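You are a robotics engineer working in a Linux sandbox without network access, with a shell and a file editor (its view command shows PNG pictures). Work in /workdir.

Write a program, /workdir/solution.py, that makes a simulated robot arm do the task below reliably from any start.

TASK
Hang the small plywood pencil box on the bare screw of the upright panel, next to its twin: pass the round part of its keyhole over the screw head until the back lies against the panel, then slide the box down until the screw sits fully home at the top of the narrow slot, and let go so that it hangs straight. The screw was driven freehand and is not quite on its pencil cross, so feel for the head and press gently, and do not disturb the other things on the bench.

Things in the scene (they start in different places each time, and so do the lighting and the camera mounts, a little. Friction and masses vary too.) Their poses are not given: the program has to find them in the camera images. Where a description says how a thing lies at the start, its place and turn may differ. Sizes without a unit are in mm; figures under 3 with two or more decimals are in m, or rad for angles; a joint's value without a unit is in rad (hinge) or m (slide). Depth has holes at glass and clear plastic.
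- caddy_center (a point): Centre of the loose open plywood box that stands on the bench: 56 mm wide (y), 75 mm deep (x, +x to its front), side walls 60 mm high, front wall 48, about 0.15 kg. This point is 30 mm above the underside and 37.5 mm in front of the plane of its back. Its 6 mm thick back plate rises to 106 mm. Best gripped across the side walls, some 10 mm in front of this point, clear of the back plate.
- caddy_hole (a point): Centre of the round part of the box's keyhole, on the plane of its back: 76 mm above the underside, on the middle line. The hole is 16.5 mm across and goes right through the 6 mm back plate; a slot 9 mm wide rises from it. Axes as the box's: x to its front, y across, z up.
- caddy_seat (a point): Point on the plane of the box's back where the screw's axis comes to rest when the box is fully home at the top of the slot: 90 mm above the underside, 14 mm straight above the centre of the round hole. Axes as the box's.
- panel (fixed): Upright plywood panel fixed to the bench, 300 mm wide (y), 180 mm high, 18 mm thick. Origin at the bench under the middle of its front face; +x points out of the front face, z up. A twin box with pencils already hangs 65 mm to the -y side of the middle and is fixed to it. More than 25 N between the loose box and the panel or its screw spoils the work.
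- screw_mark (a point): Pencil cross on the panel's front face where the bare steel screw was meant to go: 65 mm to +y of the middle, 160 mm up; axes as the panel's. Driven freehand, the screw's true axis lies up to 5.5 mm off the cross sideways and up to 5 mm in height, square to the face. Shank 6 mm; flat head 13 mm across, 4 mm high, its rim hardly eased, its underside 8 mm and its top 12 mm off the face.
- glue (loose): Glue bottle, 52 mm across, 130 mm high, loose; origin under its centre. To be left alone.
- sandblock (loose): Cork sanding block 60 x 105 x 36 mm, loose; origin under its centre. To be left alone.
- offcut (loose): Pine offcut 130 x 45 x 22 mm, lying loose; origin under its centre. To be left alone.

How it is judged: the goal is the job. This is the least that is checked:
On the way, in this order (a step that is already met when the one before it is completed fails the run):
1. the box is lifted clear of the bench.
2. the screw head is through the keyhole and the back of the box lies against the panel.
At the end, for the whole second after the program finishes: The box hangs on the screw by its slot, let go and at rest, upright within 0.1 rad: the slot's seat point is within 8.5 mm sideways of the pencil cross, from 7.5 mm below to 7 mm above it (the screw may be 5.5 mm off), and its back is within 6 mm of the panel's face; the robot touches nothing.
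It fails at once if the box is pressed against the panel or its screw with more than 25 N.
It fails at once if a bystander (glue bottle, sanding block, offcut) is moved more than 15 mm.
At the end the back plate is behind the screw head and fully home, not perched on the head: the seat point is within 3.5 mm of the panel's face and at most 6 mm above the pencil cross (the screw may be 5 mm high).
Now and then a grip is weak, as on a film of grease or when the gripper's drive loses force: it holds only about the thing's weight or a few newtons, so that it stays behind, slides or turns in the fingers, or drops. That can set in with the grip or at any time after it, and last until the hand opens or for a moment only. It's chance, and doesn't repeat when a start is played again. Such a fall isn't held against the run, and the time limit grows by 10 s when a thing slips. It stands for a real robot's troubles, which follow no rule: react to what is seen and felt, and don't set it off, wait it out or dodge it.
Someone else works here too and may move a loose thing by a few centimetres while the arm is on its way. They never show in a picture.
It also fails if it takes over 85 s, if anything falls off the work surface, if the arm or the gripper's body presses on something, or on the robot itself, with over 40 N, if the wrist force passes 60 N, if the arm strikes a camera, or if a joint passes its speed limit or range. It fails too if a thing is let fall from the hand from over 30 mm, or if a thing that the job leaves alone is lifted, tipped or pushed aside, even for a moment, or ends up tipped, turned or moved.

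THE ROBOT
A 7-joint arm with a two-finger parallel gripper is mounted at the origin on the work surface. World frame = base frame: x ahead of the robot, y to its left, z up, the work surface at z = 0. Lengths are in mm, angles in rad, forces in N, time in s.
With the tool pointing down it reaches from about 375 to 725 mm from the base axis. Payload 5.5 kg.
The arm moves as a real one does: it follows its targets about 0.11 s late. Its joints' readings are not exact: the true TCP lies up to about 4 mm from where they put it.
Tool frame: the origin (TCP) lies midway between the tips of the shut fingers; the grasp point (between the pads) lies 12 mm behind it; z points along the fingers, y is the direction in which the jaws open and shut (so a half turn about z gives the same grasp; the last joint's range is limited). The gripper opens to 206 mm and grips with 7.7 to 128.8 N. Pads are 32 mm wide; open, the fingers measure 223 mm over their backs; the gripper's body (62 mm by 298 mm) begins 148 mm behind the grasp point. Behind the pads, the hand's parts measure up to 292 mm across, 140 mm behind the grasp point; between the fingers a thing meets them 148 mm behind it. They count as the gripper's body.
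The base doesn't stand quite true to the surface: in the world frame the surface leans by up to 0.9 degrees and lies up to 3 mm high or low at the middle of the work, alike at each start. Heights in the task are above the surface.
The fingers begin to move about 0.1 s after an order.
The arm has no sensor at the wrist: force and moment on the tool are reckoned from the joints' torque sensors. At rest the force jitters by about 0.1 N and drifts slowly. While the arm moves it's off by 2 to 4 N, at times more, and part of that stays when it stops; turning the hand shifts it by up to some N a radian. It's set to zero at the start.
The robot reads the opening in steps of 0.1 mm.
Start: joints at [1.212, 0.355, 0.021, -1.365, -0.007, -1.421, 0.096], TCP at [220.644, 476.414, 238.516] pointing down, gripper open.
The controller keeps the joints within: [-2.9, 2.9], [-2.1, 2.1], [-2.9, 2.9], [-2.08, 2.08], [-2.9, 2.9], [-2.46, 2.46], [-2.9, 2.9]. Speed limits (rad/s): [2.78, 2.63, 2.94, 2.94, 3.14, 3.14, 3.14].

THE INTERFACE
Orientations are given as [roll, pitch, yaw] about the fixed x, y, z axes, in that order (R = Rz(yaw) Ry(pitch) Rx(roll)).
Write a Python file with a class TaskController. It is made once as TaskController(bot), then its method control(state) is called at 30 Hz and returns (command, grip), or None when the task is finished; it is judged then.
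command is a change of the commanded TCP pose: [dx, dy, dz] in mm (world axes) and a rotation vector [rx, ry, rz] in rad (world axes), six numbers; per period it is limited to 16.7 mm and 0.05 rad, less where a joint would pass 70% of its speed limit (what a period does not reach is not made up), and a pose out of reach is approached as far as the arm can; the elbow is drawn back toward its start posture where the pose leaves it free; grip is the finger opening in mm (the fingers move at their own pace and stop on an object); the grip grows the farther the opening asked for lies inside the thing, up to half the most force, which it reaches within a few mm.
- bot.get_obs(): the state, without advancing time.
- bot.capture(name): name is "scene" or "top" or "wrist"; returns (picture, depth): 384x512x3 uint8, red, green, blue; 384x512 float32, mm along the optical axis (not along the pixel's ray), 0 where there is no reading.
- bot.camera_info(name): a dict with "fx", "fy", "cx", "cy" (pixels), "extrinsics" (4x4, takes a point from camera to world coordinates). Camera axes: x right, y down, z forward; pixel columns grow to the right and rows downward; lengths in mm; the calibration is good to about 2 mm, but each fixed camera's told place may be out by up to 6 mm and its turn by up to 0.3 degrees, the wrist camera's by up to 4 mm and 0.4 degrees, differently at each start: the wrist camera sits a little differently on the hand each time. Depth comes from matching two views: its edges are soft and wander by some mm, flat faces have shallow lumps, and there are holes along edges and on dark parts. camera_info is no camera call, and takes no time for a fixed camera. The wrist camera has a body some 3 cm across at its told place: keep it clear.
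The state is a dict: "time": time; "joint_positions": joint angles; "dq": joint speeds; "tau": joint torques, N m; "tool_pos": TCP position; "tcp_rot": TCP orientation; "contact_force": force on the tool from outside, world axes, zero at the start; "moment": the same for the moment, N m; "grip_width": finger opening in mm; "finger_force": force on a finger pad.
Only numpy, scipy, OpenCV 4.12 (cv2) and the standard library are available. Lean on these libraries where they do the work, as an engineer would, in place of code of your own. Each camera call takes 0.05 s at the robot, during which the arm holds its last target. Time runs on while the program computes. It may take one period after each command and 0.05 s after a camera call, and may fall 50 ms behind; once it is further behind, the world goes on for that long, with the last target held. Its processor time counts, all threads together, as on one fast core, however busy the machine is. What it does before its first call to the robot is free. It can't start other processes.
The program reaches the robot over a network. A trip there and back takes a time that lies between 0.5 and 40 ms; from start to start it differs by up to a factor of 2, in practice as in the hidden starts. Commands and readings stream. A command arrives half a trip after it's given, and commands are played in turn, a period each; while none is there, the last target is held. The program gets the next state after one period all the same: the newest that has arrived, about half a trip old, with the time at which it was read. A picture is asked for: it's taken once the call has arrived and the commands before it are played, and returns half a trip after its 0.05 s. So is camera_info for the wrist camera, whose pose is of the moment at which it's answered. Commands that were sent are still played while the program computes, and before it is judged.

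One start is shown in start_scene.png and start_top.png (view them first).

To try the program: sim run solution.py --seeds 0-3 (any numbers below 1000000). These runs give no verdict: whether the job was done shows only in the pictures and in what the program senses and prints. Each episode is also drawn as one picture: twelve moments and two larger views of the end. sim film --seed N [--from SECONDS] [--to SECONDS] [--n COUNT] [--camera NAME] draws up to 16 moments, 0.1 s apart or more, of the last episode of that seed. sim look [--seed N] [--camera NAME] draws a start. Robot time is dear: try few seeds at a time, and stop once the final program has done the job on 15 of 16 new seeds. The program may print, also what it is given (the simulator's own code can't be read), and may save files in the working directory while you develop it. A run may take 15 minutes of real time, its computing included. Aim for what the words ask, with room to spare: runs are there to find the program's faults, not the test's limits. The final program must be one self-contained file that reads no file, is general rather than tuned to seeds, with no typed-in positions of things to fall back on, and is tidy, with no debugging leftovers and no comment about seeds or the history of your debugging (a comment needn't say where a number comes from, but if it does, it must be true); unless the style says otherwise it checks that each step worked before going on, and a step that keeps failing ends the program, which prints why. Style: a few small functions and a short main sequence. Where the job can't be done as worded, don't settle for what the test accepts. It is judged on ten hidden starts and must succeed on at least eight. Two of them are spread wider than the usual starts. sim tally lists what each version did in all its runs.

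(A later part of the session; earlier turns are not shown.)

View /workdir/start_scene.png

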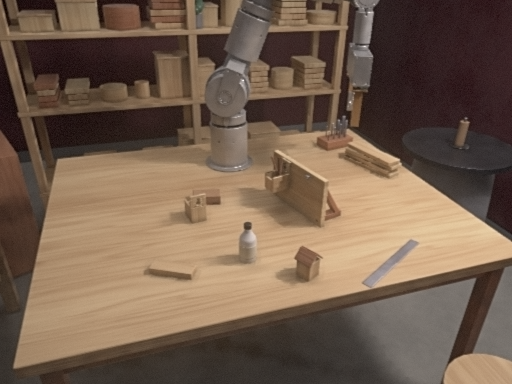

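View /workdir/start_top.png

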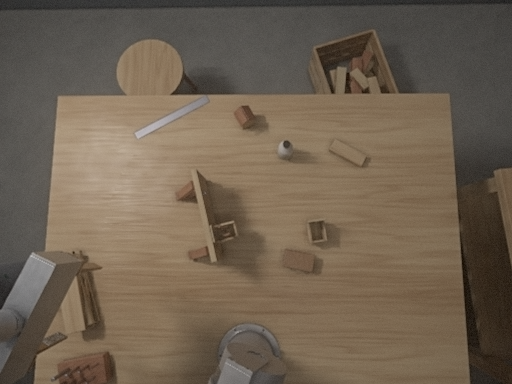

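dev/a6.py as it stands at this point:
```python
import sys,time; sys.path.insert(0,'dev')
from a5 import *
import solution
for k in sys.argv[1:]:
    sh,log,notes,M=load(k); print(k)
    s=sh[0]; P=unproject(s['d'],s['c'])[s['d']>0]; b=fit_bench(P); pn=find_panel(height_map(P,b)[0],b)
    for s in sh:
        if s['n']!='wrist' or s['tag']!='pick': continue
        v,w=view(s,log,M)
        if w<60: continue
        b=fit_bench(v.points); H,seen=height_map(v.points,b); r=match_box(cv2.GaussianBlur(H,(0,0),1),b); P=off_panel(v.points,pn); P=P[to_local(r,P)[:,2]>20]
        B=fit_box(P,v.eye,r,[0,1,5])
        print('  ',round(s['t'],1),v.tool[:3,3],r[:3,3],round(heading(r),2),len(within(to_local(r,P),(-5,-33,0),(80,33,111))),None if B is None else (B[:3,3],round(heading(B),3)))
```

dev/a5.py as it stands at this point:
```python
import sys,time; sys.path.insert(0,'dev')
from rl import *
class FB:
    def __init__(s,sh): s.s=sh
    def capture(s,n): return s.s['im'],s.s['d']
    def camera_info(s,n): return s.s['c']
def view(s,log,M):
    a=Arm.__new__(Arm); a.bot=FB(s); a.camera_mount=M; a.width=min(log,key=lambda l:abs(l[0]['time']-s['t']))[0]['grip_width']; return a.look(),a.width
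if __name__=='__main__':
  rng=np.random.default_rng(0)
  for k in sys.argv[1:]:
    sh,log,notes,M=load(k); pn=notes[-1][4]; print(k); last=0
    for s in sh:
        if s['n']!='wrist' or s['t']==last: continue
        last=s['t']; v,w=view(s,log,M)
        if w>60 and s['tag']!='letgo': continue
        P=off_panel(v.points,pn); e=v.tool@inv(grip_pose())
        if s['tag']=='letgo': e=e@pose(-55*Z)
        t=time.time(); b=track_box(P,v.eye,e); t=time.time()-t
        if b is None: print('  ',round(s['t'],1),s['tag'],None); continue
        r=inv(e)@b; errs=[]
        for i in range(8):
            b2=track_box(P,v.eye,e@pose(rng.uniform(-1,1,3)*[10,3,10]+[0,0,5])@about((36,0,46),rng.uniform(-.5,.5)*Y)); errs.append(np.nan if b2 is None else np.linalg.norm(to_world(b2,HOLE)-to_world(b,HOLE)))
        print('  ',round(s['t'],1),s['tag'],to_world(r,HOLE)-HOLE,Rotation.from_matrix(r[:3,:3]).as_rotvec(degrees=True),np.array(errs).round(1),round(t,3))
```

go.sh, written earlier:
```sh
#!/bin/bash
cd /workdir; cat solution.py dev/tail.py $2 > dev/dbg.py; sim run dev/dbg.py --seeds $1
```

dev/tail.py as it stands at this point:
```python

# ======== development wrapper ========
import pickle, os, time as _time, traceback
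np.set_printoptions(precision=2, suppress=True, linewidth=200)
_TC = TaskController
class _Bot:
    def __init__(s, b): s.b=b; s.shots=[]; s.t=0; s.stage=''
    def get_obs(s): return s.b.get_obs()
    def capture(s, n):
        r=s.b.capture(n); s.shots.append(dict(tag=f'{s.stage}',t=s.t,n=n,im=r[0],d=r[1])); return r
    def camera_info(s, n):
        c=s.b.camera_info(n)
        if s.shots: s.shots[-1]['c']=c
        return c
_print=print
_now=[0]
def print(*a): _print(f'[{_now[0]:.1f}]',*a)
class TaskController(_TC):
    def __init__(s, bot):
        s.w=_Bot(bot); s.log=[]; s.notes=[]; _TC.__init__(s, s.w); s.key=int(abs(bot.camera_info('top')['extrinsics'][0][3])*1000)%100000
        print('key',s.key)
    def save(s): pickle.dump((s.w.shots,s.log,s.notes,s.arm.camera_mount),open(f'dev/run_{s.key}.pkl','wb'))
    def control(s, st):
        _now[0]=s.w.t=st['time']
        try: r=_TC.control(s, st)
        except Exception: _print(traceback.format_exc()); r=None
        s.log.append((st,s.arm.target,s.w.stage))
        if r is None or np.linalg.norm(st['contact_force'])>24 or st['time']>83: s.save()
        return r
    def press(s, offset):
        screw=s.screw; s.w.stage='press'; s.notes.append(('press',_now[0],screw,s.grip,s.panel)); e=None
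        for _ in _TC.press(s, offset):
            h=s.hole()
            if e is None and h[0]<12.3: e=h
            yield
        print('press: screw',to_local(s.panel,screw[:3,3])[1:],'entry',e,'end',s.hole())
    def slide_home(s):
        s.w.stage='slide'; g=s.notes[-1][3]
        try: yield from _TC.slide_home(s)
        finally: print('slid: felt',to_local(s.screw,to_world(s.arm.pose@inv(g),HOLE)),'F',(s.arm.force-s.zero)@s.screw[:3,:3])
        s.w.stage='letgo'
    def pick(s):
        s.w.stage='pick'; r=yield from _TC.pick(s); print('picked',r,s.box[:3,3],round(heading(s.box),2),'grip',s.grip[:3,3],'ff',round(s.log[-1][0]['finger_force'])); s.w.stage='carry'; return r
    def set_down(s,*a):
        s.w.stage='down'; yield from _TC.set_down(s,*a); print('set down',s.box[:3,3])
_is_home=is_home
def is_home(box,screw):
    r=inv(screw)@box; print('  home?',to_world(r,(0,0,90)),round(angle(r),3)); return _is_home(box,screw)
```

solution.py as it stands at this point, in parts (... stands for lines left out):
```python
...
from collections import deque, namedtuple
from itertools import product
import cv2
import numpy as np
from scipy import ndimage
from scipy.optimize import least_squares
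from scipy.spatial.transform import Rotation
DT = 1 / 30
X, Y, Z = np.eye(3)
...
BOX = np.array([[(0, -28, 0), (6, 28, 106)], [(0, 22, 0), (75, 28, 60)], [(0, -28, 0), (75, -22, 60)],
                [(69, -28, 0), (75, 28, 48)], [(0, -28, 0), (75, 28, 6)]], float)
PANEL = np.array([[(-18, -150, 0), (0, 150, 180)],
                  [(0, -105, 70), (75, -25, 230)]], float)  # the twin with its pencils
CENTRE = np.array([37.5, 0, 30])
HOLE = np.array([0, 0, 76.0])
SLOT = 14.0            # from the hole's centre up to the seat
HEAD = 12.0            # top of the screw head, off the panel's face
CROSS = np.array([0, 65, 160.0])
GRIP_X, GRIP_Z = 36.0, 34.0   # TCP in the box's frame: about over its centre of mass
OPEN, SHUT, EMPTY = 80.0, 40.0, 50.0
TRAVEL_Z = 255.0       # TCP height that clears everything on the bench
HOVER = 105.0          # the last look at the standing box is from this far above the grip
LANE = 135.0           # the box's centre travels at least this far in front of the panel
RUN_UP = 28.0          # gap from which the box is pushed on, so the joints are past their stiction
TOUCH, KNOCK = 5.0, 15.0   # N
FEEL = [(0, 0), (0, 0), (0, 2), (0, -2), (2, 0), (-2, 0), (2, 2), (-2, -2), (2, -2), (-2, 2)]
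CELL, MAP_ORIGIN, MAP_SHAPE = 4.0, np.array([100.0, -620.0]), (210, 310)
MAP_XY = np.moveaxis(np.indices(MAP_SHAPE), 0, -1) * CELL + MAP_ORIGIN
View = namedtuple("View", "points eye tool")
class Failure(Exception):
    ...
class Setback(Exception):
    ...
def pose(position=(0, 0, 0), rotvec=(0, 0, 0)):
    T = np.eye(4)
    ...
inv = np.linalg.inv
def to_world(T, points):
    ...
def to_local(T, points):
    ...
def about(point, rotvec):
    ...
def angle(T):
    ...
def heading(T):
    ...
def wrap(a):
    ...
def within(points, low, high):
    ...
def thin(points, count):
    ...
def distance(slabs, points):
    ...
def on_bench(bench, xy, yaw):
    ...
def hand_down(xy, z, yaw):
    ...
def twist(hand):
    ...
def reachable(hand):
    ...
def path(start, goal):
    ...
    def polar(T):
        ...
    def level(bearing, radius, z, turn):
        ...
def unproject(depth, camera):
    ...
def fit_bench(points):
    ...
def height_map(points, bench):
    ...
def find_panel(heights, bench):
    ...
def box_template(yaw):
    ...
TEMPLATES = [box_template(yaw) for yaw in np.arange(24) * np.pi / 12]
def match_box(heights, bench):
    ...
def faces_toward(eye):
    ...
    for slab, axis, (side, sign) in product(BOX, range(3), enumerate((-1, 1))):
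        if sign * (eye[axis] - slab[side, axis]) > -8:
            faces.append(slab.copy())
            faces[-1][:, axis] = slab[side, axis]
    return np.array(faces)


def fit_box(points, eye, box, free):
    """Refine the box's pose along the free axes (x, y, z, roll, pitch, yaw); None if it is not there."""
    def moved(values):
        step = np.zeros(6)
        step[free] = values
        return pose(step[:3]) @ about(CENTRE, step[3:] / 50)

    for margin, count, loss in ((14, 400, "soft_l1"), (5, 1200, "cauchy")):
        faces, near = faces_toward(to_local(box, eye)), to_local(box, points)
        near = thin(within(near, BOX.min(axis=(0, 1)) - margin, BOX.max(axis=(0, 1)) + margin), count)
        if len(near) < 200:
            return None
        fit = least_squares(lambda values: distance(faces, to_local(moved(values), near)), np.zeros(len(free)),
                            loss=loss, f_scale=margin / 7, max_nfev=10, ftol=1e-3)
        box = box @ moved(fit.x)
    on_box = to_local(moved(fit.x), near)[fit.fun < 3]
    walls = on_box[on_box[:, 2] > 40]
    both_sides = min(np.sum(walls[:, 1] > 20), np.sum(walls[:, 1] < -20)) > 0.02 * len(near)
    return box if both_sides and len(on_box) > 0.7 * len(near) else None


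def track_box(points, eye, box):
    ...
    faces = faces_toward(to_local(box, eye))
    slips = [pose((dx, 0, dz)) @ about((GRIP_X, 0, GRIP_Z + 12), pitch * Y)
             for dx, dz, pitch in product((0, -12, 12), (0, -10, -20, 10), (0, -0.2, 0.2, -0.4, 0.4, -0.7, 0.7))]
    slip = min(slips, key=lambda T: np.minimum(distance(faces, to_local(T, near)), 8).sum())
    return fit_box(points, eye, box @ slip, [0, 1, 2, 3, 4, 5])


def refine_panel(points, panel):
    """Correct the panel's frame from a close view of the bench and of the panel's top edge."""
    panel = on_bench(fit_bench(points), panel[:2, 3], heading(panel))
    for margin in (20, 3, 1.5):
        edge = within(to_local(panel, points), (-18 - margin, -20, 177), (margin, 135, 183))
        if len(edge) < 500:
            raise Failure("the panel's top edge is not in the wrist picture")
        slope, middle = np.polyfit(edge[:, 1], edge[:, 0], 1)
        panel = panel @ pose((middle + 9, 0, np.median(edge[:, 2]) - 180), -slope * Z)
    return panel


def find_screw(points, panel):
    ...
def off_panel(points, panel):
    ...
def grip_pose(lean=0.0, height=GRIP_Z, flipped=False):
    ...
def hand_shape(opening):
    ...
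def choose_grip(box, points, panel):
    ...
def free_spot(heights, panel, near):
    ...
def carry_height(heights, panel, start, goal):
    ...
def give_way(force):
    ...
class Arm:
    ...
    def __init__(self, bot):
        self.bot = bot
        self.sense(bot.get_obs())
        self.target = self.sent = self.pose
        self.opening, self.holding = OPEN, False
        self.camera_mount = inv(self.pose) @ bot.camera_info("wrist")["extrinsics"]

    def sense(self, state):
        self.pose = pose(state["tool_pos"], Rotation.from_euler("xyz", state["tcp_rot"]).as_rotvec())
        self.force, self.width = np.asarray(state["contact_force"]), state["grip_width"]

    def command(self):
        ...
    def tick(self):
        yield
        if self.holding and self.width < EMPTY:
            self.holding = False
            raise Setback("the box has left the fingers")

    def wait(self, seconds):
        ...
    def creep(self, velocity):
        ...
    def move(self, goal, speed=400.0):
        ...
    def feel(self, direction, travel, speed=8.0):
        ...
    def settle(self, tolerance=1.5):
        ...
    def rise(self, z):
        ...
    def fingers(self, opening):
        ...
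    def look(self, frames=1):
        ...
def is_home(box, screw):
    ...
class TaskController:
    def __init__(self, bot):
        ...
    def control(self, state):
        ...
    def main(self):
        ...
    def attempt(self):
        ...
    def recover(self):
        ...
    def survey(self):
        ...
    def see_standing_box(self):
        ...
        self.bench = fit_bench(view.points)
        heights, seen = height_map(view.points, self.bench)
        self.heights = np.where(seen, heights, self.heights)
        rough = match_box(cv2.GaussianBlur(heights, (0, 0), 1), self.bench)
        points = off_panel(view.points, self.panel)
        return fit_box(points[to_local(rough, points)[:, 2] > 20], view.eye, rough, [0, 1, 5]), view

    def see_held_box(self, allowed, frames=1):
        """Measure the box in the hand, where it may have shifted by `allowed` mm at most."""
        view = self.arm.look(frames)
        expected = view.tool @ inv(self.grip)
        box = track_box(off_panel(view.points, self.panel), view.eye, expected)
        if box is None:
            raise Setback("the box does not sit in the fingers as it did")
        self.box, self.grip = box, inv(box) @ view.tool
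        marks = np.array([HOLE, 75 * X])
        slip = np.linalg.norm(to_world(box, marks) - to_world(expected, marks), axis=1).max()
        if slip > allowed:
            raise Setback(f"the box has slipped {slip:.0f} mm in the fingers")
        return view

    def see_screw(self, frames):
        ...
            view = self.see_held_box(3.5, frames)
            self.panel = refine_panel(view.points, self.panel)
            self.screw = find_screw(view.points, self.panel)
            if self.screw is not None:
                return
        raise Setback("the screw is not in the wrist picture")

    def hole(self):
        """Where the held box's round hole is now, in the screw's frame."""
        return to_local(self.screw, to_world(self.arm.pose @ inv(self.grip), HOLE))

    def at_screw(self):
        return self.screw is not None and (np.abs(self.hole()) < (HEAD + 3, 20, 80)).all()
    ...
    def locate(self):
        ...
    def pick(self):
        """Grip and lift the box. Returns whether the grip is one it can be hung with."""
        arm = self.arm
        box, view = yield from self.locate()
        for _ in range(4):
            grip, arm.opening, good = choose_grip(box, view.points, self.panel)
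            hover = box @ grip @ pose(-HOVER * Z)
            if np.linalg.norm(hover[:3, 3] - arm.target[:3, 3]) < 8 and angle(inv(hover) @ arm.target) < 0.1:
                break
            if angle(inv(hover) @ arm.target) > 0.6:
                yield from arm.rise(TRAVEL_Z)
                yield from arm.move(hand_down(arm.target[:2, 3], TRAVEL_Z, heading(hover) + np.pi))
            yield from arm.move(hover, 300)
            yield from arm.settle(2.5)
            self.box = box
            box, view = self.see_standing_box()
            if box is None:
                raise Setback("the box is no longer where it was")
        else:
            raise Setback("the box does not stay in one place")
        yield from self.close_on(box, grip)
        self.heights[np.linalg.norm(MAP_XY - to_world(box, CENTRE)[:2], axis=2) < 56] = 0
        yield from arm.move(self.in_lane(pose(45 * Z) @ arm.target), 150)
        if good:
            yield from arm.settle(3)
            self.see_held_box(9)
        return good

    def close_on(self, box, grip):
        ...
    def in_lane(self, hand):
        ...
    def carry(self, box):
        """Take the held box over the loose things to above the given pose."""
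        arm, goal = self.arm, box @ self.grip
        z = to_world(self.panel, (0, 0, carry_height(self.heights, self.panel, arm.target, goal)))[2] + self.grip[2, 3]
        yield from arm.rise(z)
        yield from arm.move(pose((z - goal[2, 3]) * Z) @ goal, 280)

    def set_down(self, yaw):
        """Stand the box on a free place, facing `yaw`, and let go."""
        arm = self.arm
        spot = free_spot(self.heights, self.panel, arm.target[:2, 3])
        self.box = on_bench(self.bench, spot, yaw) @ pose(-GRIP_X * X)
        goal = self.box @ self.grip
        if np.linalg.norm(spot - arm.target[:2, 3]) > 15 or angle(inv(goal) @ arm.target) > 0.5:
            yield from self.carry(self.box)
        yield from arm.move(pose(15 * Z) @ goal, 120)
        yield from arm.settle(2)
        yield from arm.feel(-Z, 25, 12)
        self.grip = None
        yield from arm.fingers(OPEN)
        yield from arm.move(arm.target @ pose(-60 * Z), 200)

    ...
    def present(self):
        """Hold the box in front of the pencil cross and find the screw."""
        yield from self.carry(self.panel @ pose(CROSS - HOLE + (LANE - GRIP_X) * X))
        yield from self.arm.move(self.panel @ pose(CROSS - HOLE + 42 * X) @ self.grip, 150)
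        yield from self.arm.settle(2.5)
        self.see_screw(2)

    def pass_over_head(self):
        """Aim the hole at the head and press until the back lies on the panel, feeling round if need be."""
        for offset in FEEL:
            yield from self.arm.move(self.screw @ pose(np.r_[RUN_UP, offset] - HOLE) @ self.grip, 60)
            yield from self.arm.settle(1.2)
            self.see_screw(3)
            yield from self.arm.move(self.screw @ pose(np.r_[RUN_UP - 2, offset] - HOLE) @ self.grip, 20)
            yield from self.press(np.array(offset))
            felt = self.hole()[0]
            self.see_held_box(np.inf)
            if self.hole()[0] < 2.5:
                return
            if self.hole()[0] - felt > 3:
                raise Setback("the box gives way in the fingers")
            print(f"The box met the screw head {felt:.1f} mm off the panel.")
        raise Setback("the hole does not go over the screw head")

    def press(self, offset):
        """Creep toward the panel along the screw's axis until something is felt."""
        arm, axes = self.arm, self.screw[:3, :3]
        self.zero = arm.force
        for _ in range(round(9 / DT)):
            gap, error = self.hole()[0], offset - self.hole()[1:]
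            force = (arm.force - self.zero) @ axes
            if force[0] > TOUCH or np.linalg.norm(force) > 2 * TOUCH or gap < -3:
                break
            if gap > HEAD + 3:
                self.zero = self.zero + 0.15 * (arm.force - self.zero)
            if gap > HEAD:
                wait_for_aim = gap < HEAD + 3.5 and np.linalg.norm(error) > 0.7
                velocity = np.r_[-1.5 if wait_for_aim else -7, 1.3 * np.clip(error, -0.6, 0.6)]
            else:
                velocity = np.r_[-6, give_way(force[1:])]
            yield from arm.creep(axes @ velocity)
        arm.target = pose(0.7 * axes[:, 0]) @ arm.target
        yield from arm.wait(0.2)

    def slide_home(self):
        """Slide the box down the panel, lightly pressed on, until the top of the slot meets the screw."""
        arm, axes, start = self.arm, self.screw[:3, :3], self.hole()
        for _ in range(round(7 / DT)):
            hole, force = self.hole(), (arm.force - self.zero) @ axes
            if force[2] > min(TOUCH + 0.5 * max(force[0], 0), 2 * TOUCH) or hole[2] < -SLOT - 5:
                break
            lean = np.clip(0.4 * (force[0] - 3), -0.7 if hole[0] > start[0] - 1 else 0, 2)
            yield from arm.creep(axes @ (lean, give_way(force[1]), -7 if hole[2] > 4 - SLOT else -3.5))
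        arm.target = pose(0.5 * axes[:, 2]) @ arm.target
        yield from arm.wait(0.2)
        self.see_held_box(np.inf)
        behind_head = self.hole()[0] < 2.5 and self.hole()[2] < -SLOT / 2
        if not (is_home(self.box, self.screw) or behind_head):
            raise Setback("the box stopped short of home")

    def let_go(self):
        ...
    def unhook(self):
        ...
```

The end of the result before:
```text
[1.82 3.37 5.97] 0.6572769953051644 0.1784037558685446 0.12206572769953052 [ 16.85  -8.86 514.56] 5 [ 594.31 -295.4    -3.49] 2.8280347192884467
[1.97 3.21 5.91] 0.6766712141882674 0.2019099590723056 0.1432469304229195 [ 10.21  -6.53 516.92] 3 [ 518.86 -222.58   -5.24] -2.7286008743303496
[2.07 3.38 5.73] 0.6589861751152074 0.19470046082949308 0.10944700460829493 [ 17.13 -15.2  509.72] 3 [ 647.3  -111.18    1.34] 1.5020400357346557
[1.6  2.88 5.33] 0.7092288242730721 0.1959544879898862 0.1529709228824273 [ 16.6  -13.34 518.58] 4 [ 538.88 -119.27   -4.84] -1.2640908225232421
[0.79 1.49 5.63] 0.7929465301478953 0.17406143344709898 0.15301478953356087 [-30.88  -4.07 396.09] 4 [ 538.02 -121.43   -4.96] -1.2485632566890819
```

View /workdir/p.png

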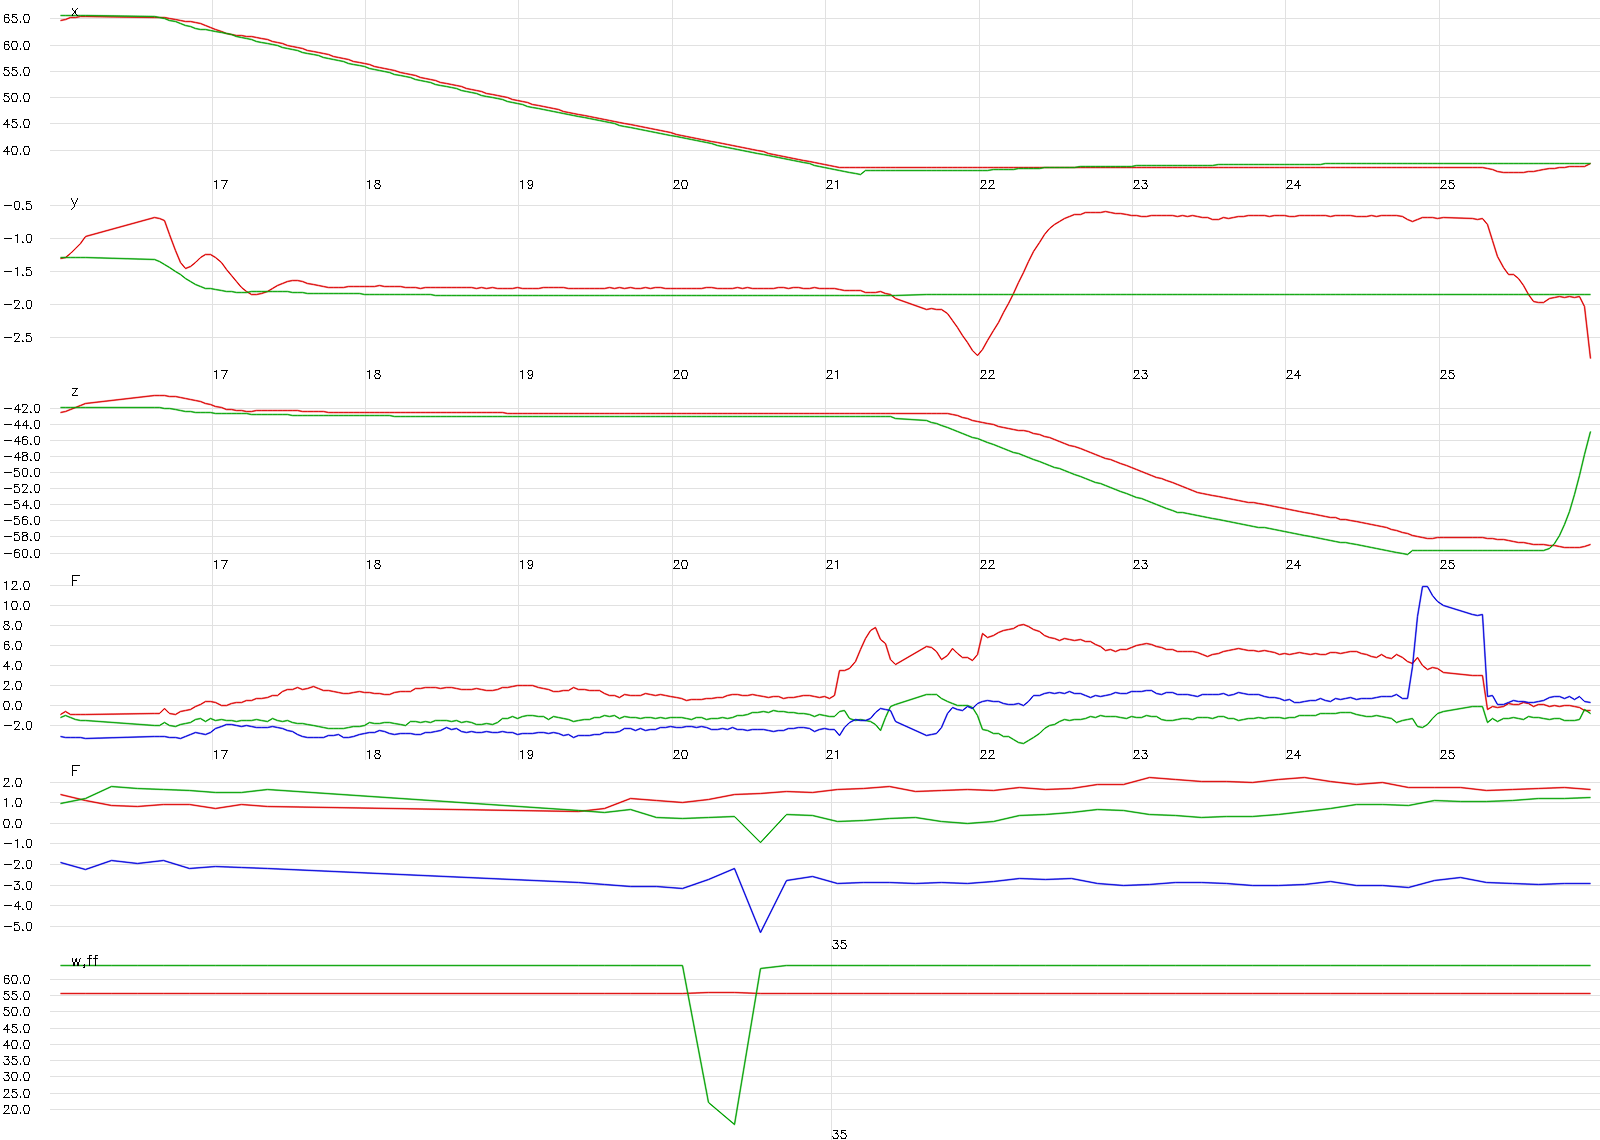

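```bash
cd /workdir; python3 - <<'E'
s=open('solution.py').read()
def rep(a,b):
    global s
    assert s.count(a)==1,(a,s.count(a)); s=s.replace(a,b)
rep("near)[fit.fun < 3]","near)[fit.fun < np.linalg.norm(eye - box[:3, 3]) / 95]  # depth softens with range")
rep('''self.opening, self.holding = OPEN, False
''','''self.opening, self.holding, self.faltered = OPEN, False, False
''')
rep('''state["grip_width"]
''','''state["grip_width"]
        self.firm = state["finger_force"] > 30
''')
rep('''        yield
        if self.holding''','''        yield
        self.faltered |= self.holding and not self.firm
        if self.holding''')
a=s.index("    def see_held_box"); b=s.index("    def hole(self)")
s=s[:a]+'''    def see_held_box(self, frames=1):
        """Measure the box in the hand. Returns the view and how far the box has shifted since the last look."""
        view = self.arm.look(frames)
        box = track_box(off_panel(view.points, self.panel), view.eye, view.tool @ inv(self.grip))
        if box is None:
            raise Setback("the box does not sit in the fingers as it did")
        self.box, before, self.grip = box, self.grip, inv(box) @ view.tool
        self.arm.faltered = False
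        return view, np.linalg.norm(to_local(self.grip, HOLE) - to_local(before, HOLE))

    def check_grip(self, frames=1):
        """Make sure that the box is held well and is at rest in the fingers. Returns the view."""
        for _ in range(3):
            view, shift = self.see_held_box(frames)
            slip = inv(grip_pose()) @ self.grip
            if not self.arm.firm:
                raise Setback("the grip has lost its force")
            if np.linalg.norm(slip[:3, 3]) > 12 or angle(slip) > 0.12:
                raise Setback("the box has slipped in the fingers")
            if shift < 1.5:
                return view
        raise Setback("the box keeps sliding in the fingers")

    def see_screw(self, frames):
        for _ in range(3):
            view = self.check_grip(frames)
            self.panel = refine_panel(view.points, self.panel)
            screw = find_screw(view.points, self.panel)
            if screw is not None:
                self.screw = screw
                return
        raise Setback("the screw is not in the wrist picture")

'''+s[b:]
rep("self.see_held_box(9)","self.check_grip()")
a=s.index("    def pass_over_head"); b=s.index("    def press")
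s=s[:a]+'''    def aim(self, gap, offset, speed):
        yield from self.arm.move(self.screw @ pose(np.r_[gap, offset] - HOLE) @ self.grip, speed)

    def pass_over_head(self):
        """Aim the hole at the head and press until the back lies on the panel, feeling round if need be."""
        offsets = deque(np.array(FEEL))
        for _ in FEEL:
            yield from self.aim(RUN_UP, offsets[0], 60)
            yield from self.arm.settle(1.2)
            self.see_screw(3)
            yield from self.aim(RUN_UP - 2, offsets[0], 20)
            yield from self.press(offsets[0])
            _, shift = self.see_held_box()
            gap = self.hole()[0]
            if gap < 2.5:
                return
            if shift > 3 and gap < HEAD - 2:
                raise Setback("the box gives way in the fingers")
            print(f"The box stopped {gap:.1f} mm off the panel; trying again.")
            if shift < 3:
                offsets.popleft()
        raise Setback("the hole does not go over the screw head")

'''+s[b:]
rep('''or gap < -3:
                break
''','''or gap < -3:
                break
            if arm.faltered and gap > HEAD + 1:
                break
''')
a=s.index("        arm, axes, start = self.arm, self.screw"); b=s.index("        behind_head")
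s=s[:a]+'''        arm, axes, start = self.arm, self.screw[:3, :3], self.hole()
        recent = deque(maxlen=10)
        for _ in range(round(7 / DT)):
            hole, force = self.hole(), (arm.force - self.zero) @ axes
            recent.append(force[2])
            nearly = hole[2] < 3 - SLOT
            if force[2] > 2 * TOUCH or (nearly and force[2] - min(recent) > 3.5) or hole[2] < -SLOT - 5:
                break
            lean = np.clip(0.4 * (force[0] - 3), -0.7 if hole[0] > start[0] - 1 else 0, 2)
            yield from arm.creep(axes @ (lean, give_way(force[1]), -2.5 if nearly else -6))
        arm.target = pose(axes[:, 2]) @ arm.target
        yield from arm.wait(0.2)
        self.see_held_box()
'''+s[b:]
open('solution.py','w').write(s)
t=open('dev/tail.py').read()
t=t.replace("        s.log.append(","        if s.log and s.arm.holding and (st['finger_force']>30)!=(s.log[-1][0]['finger_force']>30): print('  ff',round(st['finger_force'],1),s.w.stage,st['tool_pos'])\n        s.log.append(")
t=t.replace("    def set_down(","    def see_held_box(s,frames=1):\n        r=_TC.see_held_box(s,frames)\n        if r[1]>3: print('  shift',round(r[1],1),s.w.stage,s.grip[:3,3],round(angle(inv(grip_pose())@s.grip),2))\n        return r\n    def set_down(")
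open('dev/tail.py','w').write(t)
E
dev/go.sh 10-17
```

```text
seed 10: ran (25.27 s, 1.31 s of it while the program computed)
  peaks (forces smoothed over 0.04 s; joint_speed as a share of its limit): {'wrist_N': 12.67, 'joint_speed': 0.48}
  printed:
    [0.0] key 13757
    [8.0] picked True [ 465.26 -130.03   42.92] -0.9 grip [35.22  1.28 34.07] ff 64
    [18.4] press: screw [ 56.88 156.5 ] entry [12.24 -0.46 -0.28] end [0.28 0.2  0.04]
    [21.9]   home? [ 2.89  0.82 -1.21] 0.008
    [21.9] slid: felt [  2.52   0.39 -15.5 ] F [-7.47 -2.03  5.84]
    [23.7]   home? [ 1.88 -0.49 -1.55] 0.023
    [23.7] The box hangs on the screw.
seed 11: ran (51.29 s, 7.11 s of it while the program computed)
  peaks (forces smoothed over 0.04 s; joint_speed as a share of its limit): {'wrist_N': 7.54, 'joint_speed': 0.69}
  printed:
    [0.0] key 83916
    [8.8] Setback: the box does not stay in one place.
    [16.1] Setback: the box does not stay in one place.
    [23.5] Setback: the box does not stay in one place.
    [30.9] Setback: the box does not stay in one place.
    [35.9] Setback: the box is no longer where it was.
    [40.5] Setback: the box is no longer where it was.
    [45.1] Setback: the box is no longer where it was.
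    [49.6] Setback: the box is no longer where it was.
    [49.6] Stopped: too many setbacks.
seed 12: ran (27.22 s, 1.45 s of it while the program computed)
  peaks (forces smoothed over 0.04 s; joint_speed as a share of its limit): {'wrist_N': 8.44, 'joint_speed': 0.29}
  printed:
    [0.0] key 96395
    [9.1] picked True [ 634.6  -260.15   47.05] -1.75 grip [34.72 -0.36 34.43] ff 64
    [20.1] press: screw [ 61.1  157.72] entry [12.22  0.    0.01] end [ 0.21 -0.12 -0.07]
    [23.9]   home? [-0.36  0.1  -1.05] 0.007
    [23.9] slid: felt [  0.22   0.05 -15.36] F [ 3.21 -0.81  7.06]
    [25.6]   home? [ 0.9  -0.21 -0.89] 0.015
    [25.6] The box hangs on the screw.
seed 13: ran (66.84 s, 7.92 s of it while the program computed)
  peaks (forces smoothed over 0.04 s; joint_speed as a share of its limit): {'wrist_N': 7.01, 'joint_speed': 0.54}; upsets: ['caddy was moved 32 mm at 2.9 s']
  printed:
    [0.0] key 11207
    [15.6] Setback: the box does not stay in one place.
    [25.0] Setback: the box is no longer where it was.
    [33.4] Setback: the box is no longer where it was.
    [42.0] Setback: the box does not stay in one place.
    [46.8] Setback: the box is no longer where it was.
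    [55.6] Setback: the box does not stay in one place.
    [60.3] Setback: the box is no longer where it was.
    [65.2] Setback: the box is no longer where it was.
    [65.2] Stopped: too many setbacks.
seed 14: ran (26.56 s, 1.35 s of it while the program computed)
  peaks (forces smoothed over 0.04 s; joint_speed as a share of its limit): {'wrist_N': 10.3, 'joint_speed': 0.31}
  printed:
    [0.0] key 7998
    [8.0] picked True [ 679.27 -153.29   45.62] 2.69 grip [37.69 -1.82 32.86] ff 64
    [19.4] press: screw [ 68.62 160.49] entry [12.24  0.2   0.03] end [ 0.01  0.17 -0.01]
    [23.2]   home? [ 0.24  0.75 -0.71] 0.021
    [23.2] slid: felt [ -0.02   0.46 -15.48] F [ 3.21  0.48 12.19]
    [25.0]   home? [ 1.75 -1.4  -0.49] 0.038
    [25.0] The box hangs on the screw.
seed 15: ran (26.47 s, 1.73 s of it while the program computed)
  peaks (forces smoothed over 0.04 s; joint_speed as a share of its limit): {'wrist_N': 7.63, 'joint_speed': 0.28}
  printed:
    [0.0] key 84328
    [8.7]   shift 3.9 pick [38.8   2.54 31.8 ] 0.02
    [8.7] picked True [ 581.46 -335.25   46.38] 1.95 grip [38.72  2.12 31.86] ff 64
    [20.0] press: screw [ 61.61 156.65] entry [12.26 -0.22  0.  ] end [ 0.5  -0.31 -0.08]
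    [20.0] Setback: the box does not sit in the fingers as it did.
    [21.6] Setback: the box is caught on the screw.
    [24.8] Stopped: there is no room to grip the box.
seed 16: ran (29.82 s, 1.33 s of it while the program computed)
  peaks (forces smoothed over 0.04 s; joint_speed as a share of its limit): {'wrist_N': 7.47, 'joint_speed': 0.38}; upsets: ['caddy was moved 20 mm at 4.2 s']
  printed:
    [0.0] key 87793
    [9.4]   shift 3.1 pick [36.51 -1.03 31.01] 0.01
    [9.4] picked True [ 620.87 -229.     45.27] 1.02 grip [36.45 -1.   30.97] ff 64
    [22.4] press: screw [ 65.5  155.48] entry [12.24 -0.02  0.02] end [ 0.48 -0.02 -0.02]
    [26.4]   home? [ 0.64  0.   -1.66] 0.005
    [26.4] slid: felt [  0.53   0.01 -15.94] F [3.11 1.74 4.75]
    [28.2]   home? [ 2.97  0.83 -1.84] 0.032
    [28.2] The box hangs on the screw.
seed 17: ran (28.19 s, 1.68 s of it while the program computed)
  peaks (forces smoothed over 0.04 s; joint_speed as a share of its limit): {'wrist_N': 26.53, 'joint_speed': 0.31}
  printed:
    [0.0] key 14793
    [10.6] picked True [ 518.49 -253.7    47.04] -2.3 grip [35.27 -0.73 34.05] ff 64
    [20.8] press: screw [ 63.   159.03] entry [12.07  0.39 -0.14] end [ 0.27 -0.21 -0.12]
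    [24.9]   home? [ 0.35  0.02 -1.7 ] 0.005
    [24.9] slid: felt [  0.46  -0.2  -16.08] F [3.11 0.15 6.58]
    [26.6]   home? [ 2.24  0.83 -1.29] 0.032
    [26.6] The box hangs on the screw.
seed 10 drawn, picture: /workdir/pics/film_36_10.png
seed 11 drawn, picture: /workdir/pics/film_36_11.png
seed 12 drawn, picture: /workdir/pics/film_36_12.png
seed 13 drawn, picture: /workdir/pics/film_36_13.png
seed 14 drawn, picture: /workdir/pics/film_36_14.png
seed 15 drawn, picture: /workdir/pics/film_36_15.png
seed 16 drawn, picture: /workdir/pics/film_36_16.png
seed 17 drawn, picture: /workdir/pics/film_36_17.png
8 run
```

```bash
cd /workdir; python3 dev/a6.py 83916 11207 | cut -c1-200 | awk 'NR<9 || (NR>18&&NR<40)'; python3 -c "
import sys; sys.path.insert(0,'dev')
from a5 import *
sh,log,notes,M=load(14793); f=np.array([np.linalg.norm(l[0]['contact_force']) for l in log]); t=log[f.argmax()][0]['time']; print(t,f.max()); trace(14793,t-2,t+2)
for k in (83916,11207):
    print(k)
    for l in load(k)[1][60:420:25]: print(round(l[0]['time'],1),l[0]['tool_pos'],l[1][:3,3],l[0]['joint_positions'],round(twist(l[1]),2))
sh,log,notes,M=load(84328); pn=notes[-1][4]
src=open('solution.py').read(); src=src[src.index('def fit_box'):src.index('def refine_panel')].replace('    return box if both','    print(np.percentile(fit.fun,[50,70,90]),len(on_box)/len(near),np.sum(walls[:,1]>20)/len(near),np.sum(walls[:,1]<-20)/len(near),to_local(box,eye),fit.nfev,(inv(box)@v.tool)[:3,3])\n    return box if both'); exec(src)
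for s in sh[3:-2]:
    v,w=view(s,log,M); track_box(off_panel(v.points,pn),v.eye,v.tool@inv(notes[-1][3]))
shots(84328,[15,20,23])
"
```

View /workdir/p.png

View /workdir/pics/film_36_13.png

```text
83916
   3.5 [ 390.43 -167.47  255.44] [ 434.75 -228.47   -4.31] 2.09 867 (array([ 430.75, -228.45,   -4.24]), np.float64(2.026))
   4.8 [ 418.71 -195.52  135.87] [ 430.75 -228.47   -3.28] 2.09 1747 (array([ 429.44, -229.25,   -3.26]), np.float64(2.012))
   6.5 [ 428.48 -224.17  131.96] [ 397.7  -164.22    0.05] 1.83 913 (array([ 399.52, -166.8 ,    0.01]), np.float64(2.002))
   7.6 [ 401.75 -163.08  145.58] [ 434.75 -224.47   -1.83] 2.09 2492 (array([ 431.64, -227.61,   -1.81]), np.float64(2.016))
   8.8 [ 419.32 -197.77  148.43] [ 430.75 -228.47   -3.47] 2.09 1640 (array([ 429.69, -229.24,   -3.45]), np.float64(2.024))
   10.5 [ 396.82 -152.55  256.08] [ 430.75 -228.47   -4.41] 2.09 876 (array([ 429.46, -229.36,   -4.39]), np.float64(2.017))
   11.8 [ 417.16 -197.72  134.74] [ 430.75 -228.47   -3.  ] 2.09 1813 (array([ 429.28, -229.11,   -2.98]), np.float64(1.998))
   28.4 [ 430.52 -224.9   132.13] [ 397.7  -164.22   -0.04] 1.83 842 (array([ 399.37, -167.28,   -0.08]), np.float64(2.015))
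   29.6 [ 400.16 -164.39  145.14] [ 430.75 -224.47   -1.75] 2.09 2401 (array([ 430.34, -228.63,   -1.77]), np.float64(2.014))
   30.9 [ 418.12 -198.62  138.77] [ 430.75 -228.47   -3.43] 2.09 1722 (array([ 428.99, -229.71,   -3.4 ]), np.float64(2.001))
   32.8 [ 395.05 -155.11  255.87] [ 430.75 -228.47   -4.6 ] 2.09 884 (array([ 429.01, -229.38,   -4.57]), np.float64(2.014))
   34.0 [ 417.11 -196.72  134.5 ] [ 430.75 -228.47   -3.06] 2.09 1744 (array([ 429.85, -229.15,   -3.05]), np.float64(2.007))
   35.9 [ 430.72 -225.21  132.11] [ 397.7  -164.22   -0.08] 1.83 826 None
   37.9 [ 394.92 -157.52  255.27] [ 430.75 -228.47   -4.1 ] 2.09 790 (array([ 429.04, -230.01,   -4.08]), np.float64(2.011))
   39.2 [ 414.32 -197.3   134.35] [ 430.75 -228.47   -3.42] 2.09 1823 (array([ 428.9 , -229.74,   -3.39]), np.float64(1.997))
   40.5 [ 430.1  -223.85  142.14] [ 296.   -157.5     1.79] 1.57 314 None
   42.4 [ 394.98 -157.49  255.29] [ 430.75 -228.47   -4.07] 2.09 846 (array([ 428.18, -230.31,   -4.04]), np.float64(1.98))
   43.8 [ 414.5  -197.16  134.54] [ 430.75 -228.47   -3.37] 2.09 1779 (array([ 429.34, -229.35,   -3.35]), np.float64(2.001))
   45.1 [ 430.28 -223.41  142.1 ] [ 397.7  -164.22    0.02] 1.83 912 None
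   47.0 [ 395.06 -157.26  255.29] [ 430.75 -228.47   -4.08] 2.09 832 (array([ 428.13, -230.03,   -4.05]), np.float64(1.999))
   48.3 [ 413.74 -197.34  134.48] [ 430.75 -228.47   -3.37] 2.09 1816 (array([ 429.3 , -229.36,   -3.35]), np.float64(2.011))
   49.6 [ 429.87 -223.5   132.3 ] [ 397.7  -164.22   -0.  ] 1.83 898 None
11207
   3.6 [ 543.63 -217.72  255.85] [ 618.52 -350.52   -0.35] 2.36 15 None
   10.1 [ 528.25 -241.36  254.61] [ 548.   -166.5     1.62] -1.57 698 (array([ 559.2 , -170.38,    1.5 ]), np.float64(-2.029))
   11.6 [ 557.14 -176.41  136.33] [ 530.75 -235.52    0.64] -2.09 624 (array([ 530.13, -235.21,    0.64]), np.float64(-2.081))
   12.9 [ 514.69 -265.15  139.62] [ 562.75 -171.52    1.21] -2.09 1929 (array([ 559.38, -171.82,    1.23]), np.float64(-2.055))
   14.2 [ 544.09 -205.28  140.64] [ 558.75 -175.52    1.1 ] -2.09 1846 (array([ 559.03, -172.6 ,    1.12]), np.float64(-2.048))
9.5583 29.250914593836573
83916
2.2 [451.31 115.97 255.81] [455.78  57.33 255.  ] [ 0.6   0.32 -0.34 -1.41  0.1  -1.43  0.37] -0.42
3.1 [ 403.07 -142.33  255.82] [ 396.35 -158.33  255.  ] [ 0.16  0.29 -0.5  -1.48  0.14 -1.41  0.59] -0.63
4.2 [ 400.73 -180.31  223.08] [ 408.   -187.03  176.58] [ 0.02  0.3  -0.42 -1.55  0.12 -1.32  0.65] -0.66
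5.3 [ 413.65 -197.18  136.22] [ 424.43 -212.7   132.89] [-0.14  0.42 -0.31 -1.61  0.15 -1.17  0.62] -0.66
6.2 [ 431.96 -222.11  132.16] [ 429.63 -225.44  131.08] [-0.49  0.64 -0.08 -1.26  0.2  -1.52  0.52] -0.65
7.3 [ 397.13 -165.43  144.2 ] [ 399.83 -163.22  144.36] [-0.44  0.5  -0.05 -1.45  0.2  -1.46  0.59] -0.75
8.4 [ 414.07 -191.28  145.29] [ 418.54 -196.24  147.66] [-0.27  0.34 -0.11 -1.67  0.05 -1.18  0.74] -0.69
9.5 [ 416.39 -194.69  189.58] [ 418.54 -196.24  228.17] [-0.26  0.29 -0.1  -1.6   0.03 -1.27  0.76] -0.69
10.3 [ 392.69 -151.48  255.08] [ 396.61 -153.38  255.  ] [-0.19  0.15 -0.08 -1.59  0.01 -1.4   0.85] -0.76
11.4 [ 414.91 -190.83  155.14] [ 416.35 -197.34  135.7 ] [-0.25  0.3  -0.09 -1.69  0.02 -1.17  0.77] -0.68
12.6 [ 436.32 -236.79  131.13] [ 429.38 -225.3   131.37] [-0.58  0.6   0.04 -1.3   0.14 -1.48  0.59] -0.66
13.4 [ 430.1  -223.03  131.78] [ 429.38 -225.3   131.37] [-0.58  0.6   0.07 -1.31  0.13 -1.5   0.6 ] -0.66
14.5 [ 398.88 -164.01  146.81] [ 399.62 -164.15  144.25] [-0.51  0.47  0.06 -1.49  0.15 -1.44  0.63] -0.74
15.7 [ 414.86 -191.56  136.73] [ 417.3  -197.12  137.7 ] [-0.31  0.32 -0.03 -1.72  0.02 -1.13  0.78] -0.69
16.8 [ 413.02 -195.81  167.76] [ 417.3  -197.12  208.28] [-0.31  0.3  -0.04 -1.65  0.01 -1.22  0.78] -0.69
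11207
2.2 [531.88 168.81 257.58] [551.46 106.75 255.  ] [ 0.43  0.44 -0.07 -1.19  0.02 -1.5  -0.72] 0.89
3.1 [ 556.63 -164.    257.92] [ 550.66 -188.84  255.  ] [-0.16  0.5  -0.08 -1.1   0.03 -1.54 -1.27] 1.38
4.2 [ 541.95 -214.56  253.56] [ 549.09 -194.54  255.  ] [-0.28  0.5  -0.04 -1.1   0.02 -1.54 -1.35] 1.39
5.0 [564.71  27.55 255.  ] [555.29  91.56 255.  ] [ 0.1   0.44  0.04 -1.19 -0.02 -1.52 -0.92] 0.92
5.8 [396.15 364.5  255.11] [356.11 400.73 255.  ] [ 0.73  0.36  0.15 -1.31 -0.05 -1.48 -0.24] 0.28
6.7 [221.54 475.69 255.36] [220.44 476.06 255.  ] [ 1.09  0.31  0.2  -1.37 -0.06 -1.46  0.14] -0.0
7.7 [282.52 450.82 255.46] [316.93 426.96 255.  ] [ 1.02  0.34  0.12 -1.34 -0.04 -1.46 -0.  ] 0.19
8.5 [509.17 218.13 255.44] [532.84 153.01 255.  ] [ 0.49  0.41  0.   -1.24 -0.   -1.49 -0.61] 0.81
9.4 [ 559.1  -138.68  255.42] [ 546.66 -178.38  255.  ] [-0.13  0.48 -0.05 -1.14  0.02 -1.52 -1.23] 1.37
10.5 [ 526.39 -242.24  254.37] [ 528.29 -238.27  246.32] [-0.34  0.49 -0.02 -1.12  0.01 -1.53 -1.41] 1.48
11.3 [ 557.25 -171.71  135.65] [ 558.02 -175.75  135.79] [ 0.01  0.66 -0.04 -1.27 -0.24 -1.35 -1.07] 1.42
12.4 [ 511.99 -272.8   142.53] [ 513.7  -267.4   139.61] [-0.38  0.54 -0.02 -1.35 -0.01 -1.26 -1.44] 1.54
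13.6 [ 529.23 -237.71  139.88] [ 542.12 -208.4   140.08] [-0.36  0.54  0.02 -1.36 -0.   -1.26 -1.41] 1.45
14.7 [ 543.33 -207.1   141.55] [ 549.14 -195.07  138.99] [-0.3   0.53  0.03 -1.36 -0.03 -1.26 -1.34] 1.43
15.5 [ 568.58 -157.13  135.74] [ 568.71 -156.72  134.68] [ 0.15  0.82 -0.02 -1.12 -0.42 -1.54 -0.87] 1.36
[0.46 0.75 1.39] 0.9581497797356828 0.11820851688693099 0.04331864904552129 [-28.51  -6.47 288.8 ] 3 [38.78  2.48 31.82]
[0.47 0.75 1.41] 0.9575091575091575 0.10329670329670329 0.041758241758241756 [-28.12  -6.43 288.96] 3 [38.72  2.12 31.86]
[0.44 0.74 1.41] 0.9480614484272128 0.11558156547183614 0.04316020482809071 [-28.12  -6.05 288.86] 3 [38.81  2.44 31.78]
[0.46 0.77 1.48] 0.952485380116959 0.11038011695906433 0.046052631578947366 [-28.15  -6.68 288.84] 3 [38.73  2.52 31.77]
[0.5  0.78 1.41] 0.9541150764748726 0.09978150036416605 0.04442825928623452 [-28.45  -6.78 288.7 ] 4 [38.85  2.35 31.74]
[0.46 0.74 1.4 ] 0.9495614035087719 0.1118421052631579 0.04312865497076023 [-27.76  -5.6  289.  ] 3 [38.66  2.35 31.77]
[0.48 0.75 1.37] 0.9498525073746312 0.1084070796460177 0.043510324483775814 [-27.88  -7.5  288.9 ] 3 [38.76  2.55 31.8 ]
[0.46 0.73 1.21] 0.9742710120068611 0.12006861063464837 0.015437392795883362 [-29.21  -5.74 288.55] 3 [38.67  2.54 31.71]
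[1.08 1.84 3.29] 0.8853503184713376 0.0 0.0 [-102.31   -7.49  272.46] 8 [62.85  1.16 64.39]
```

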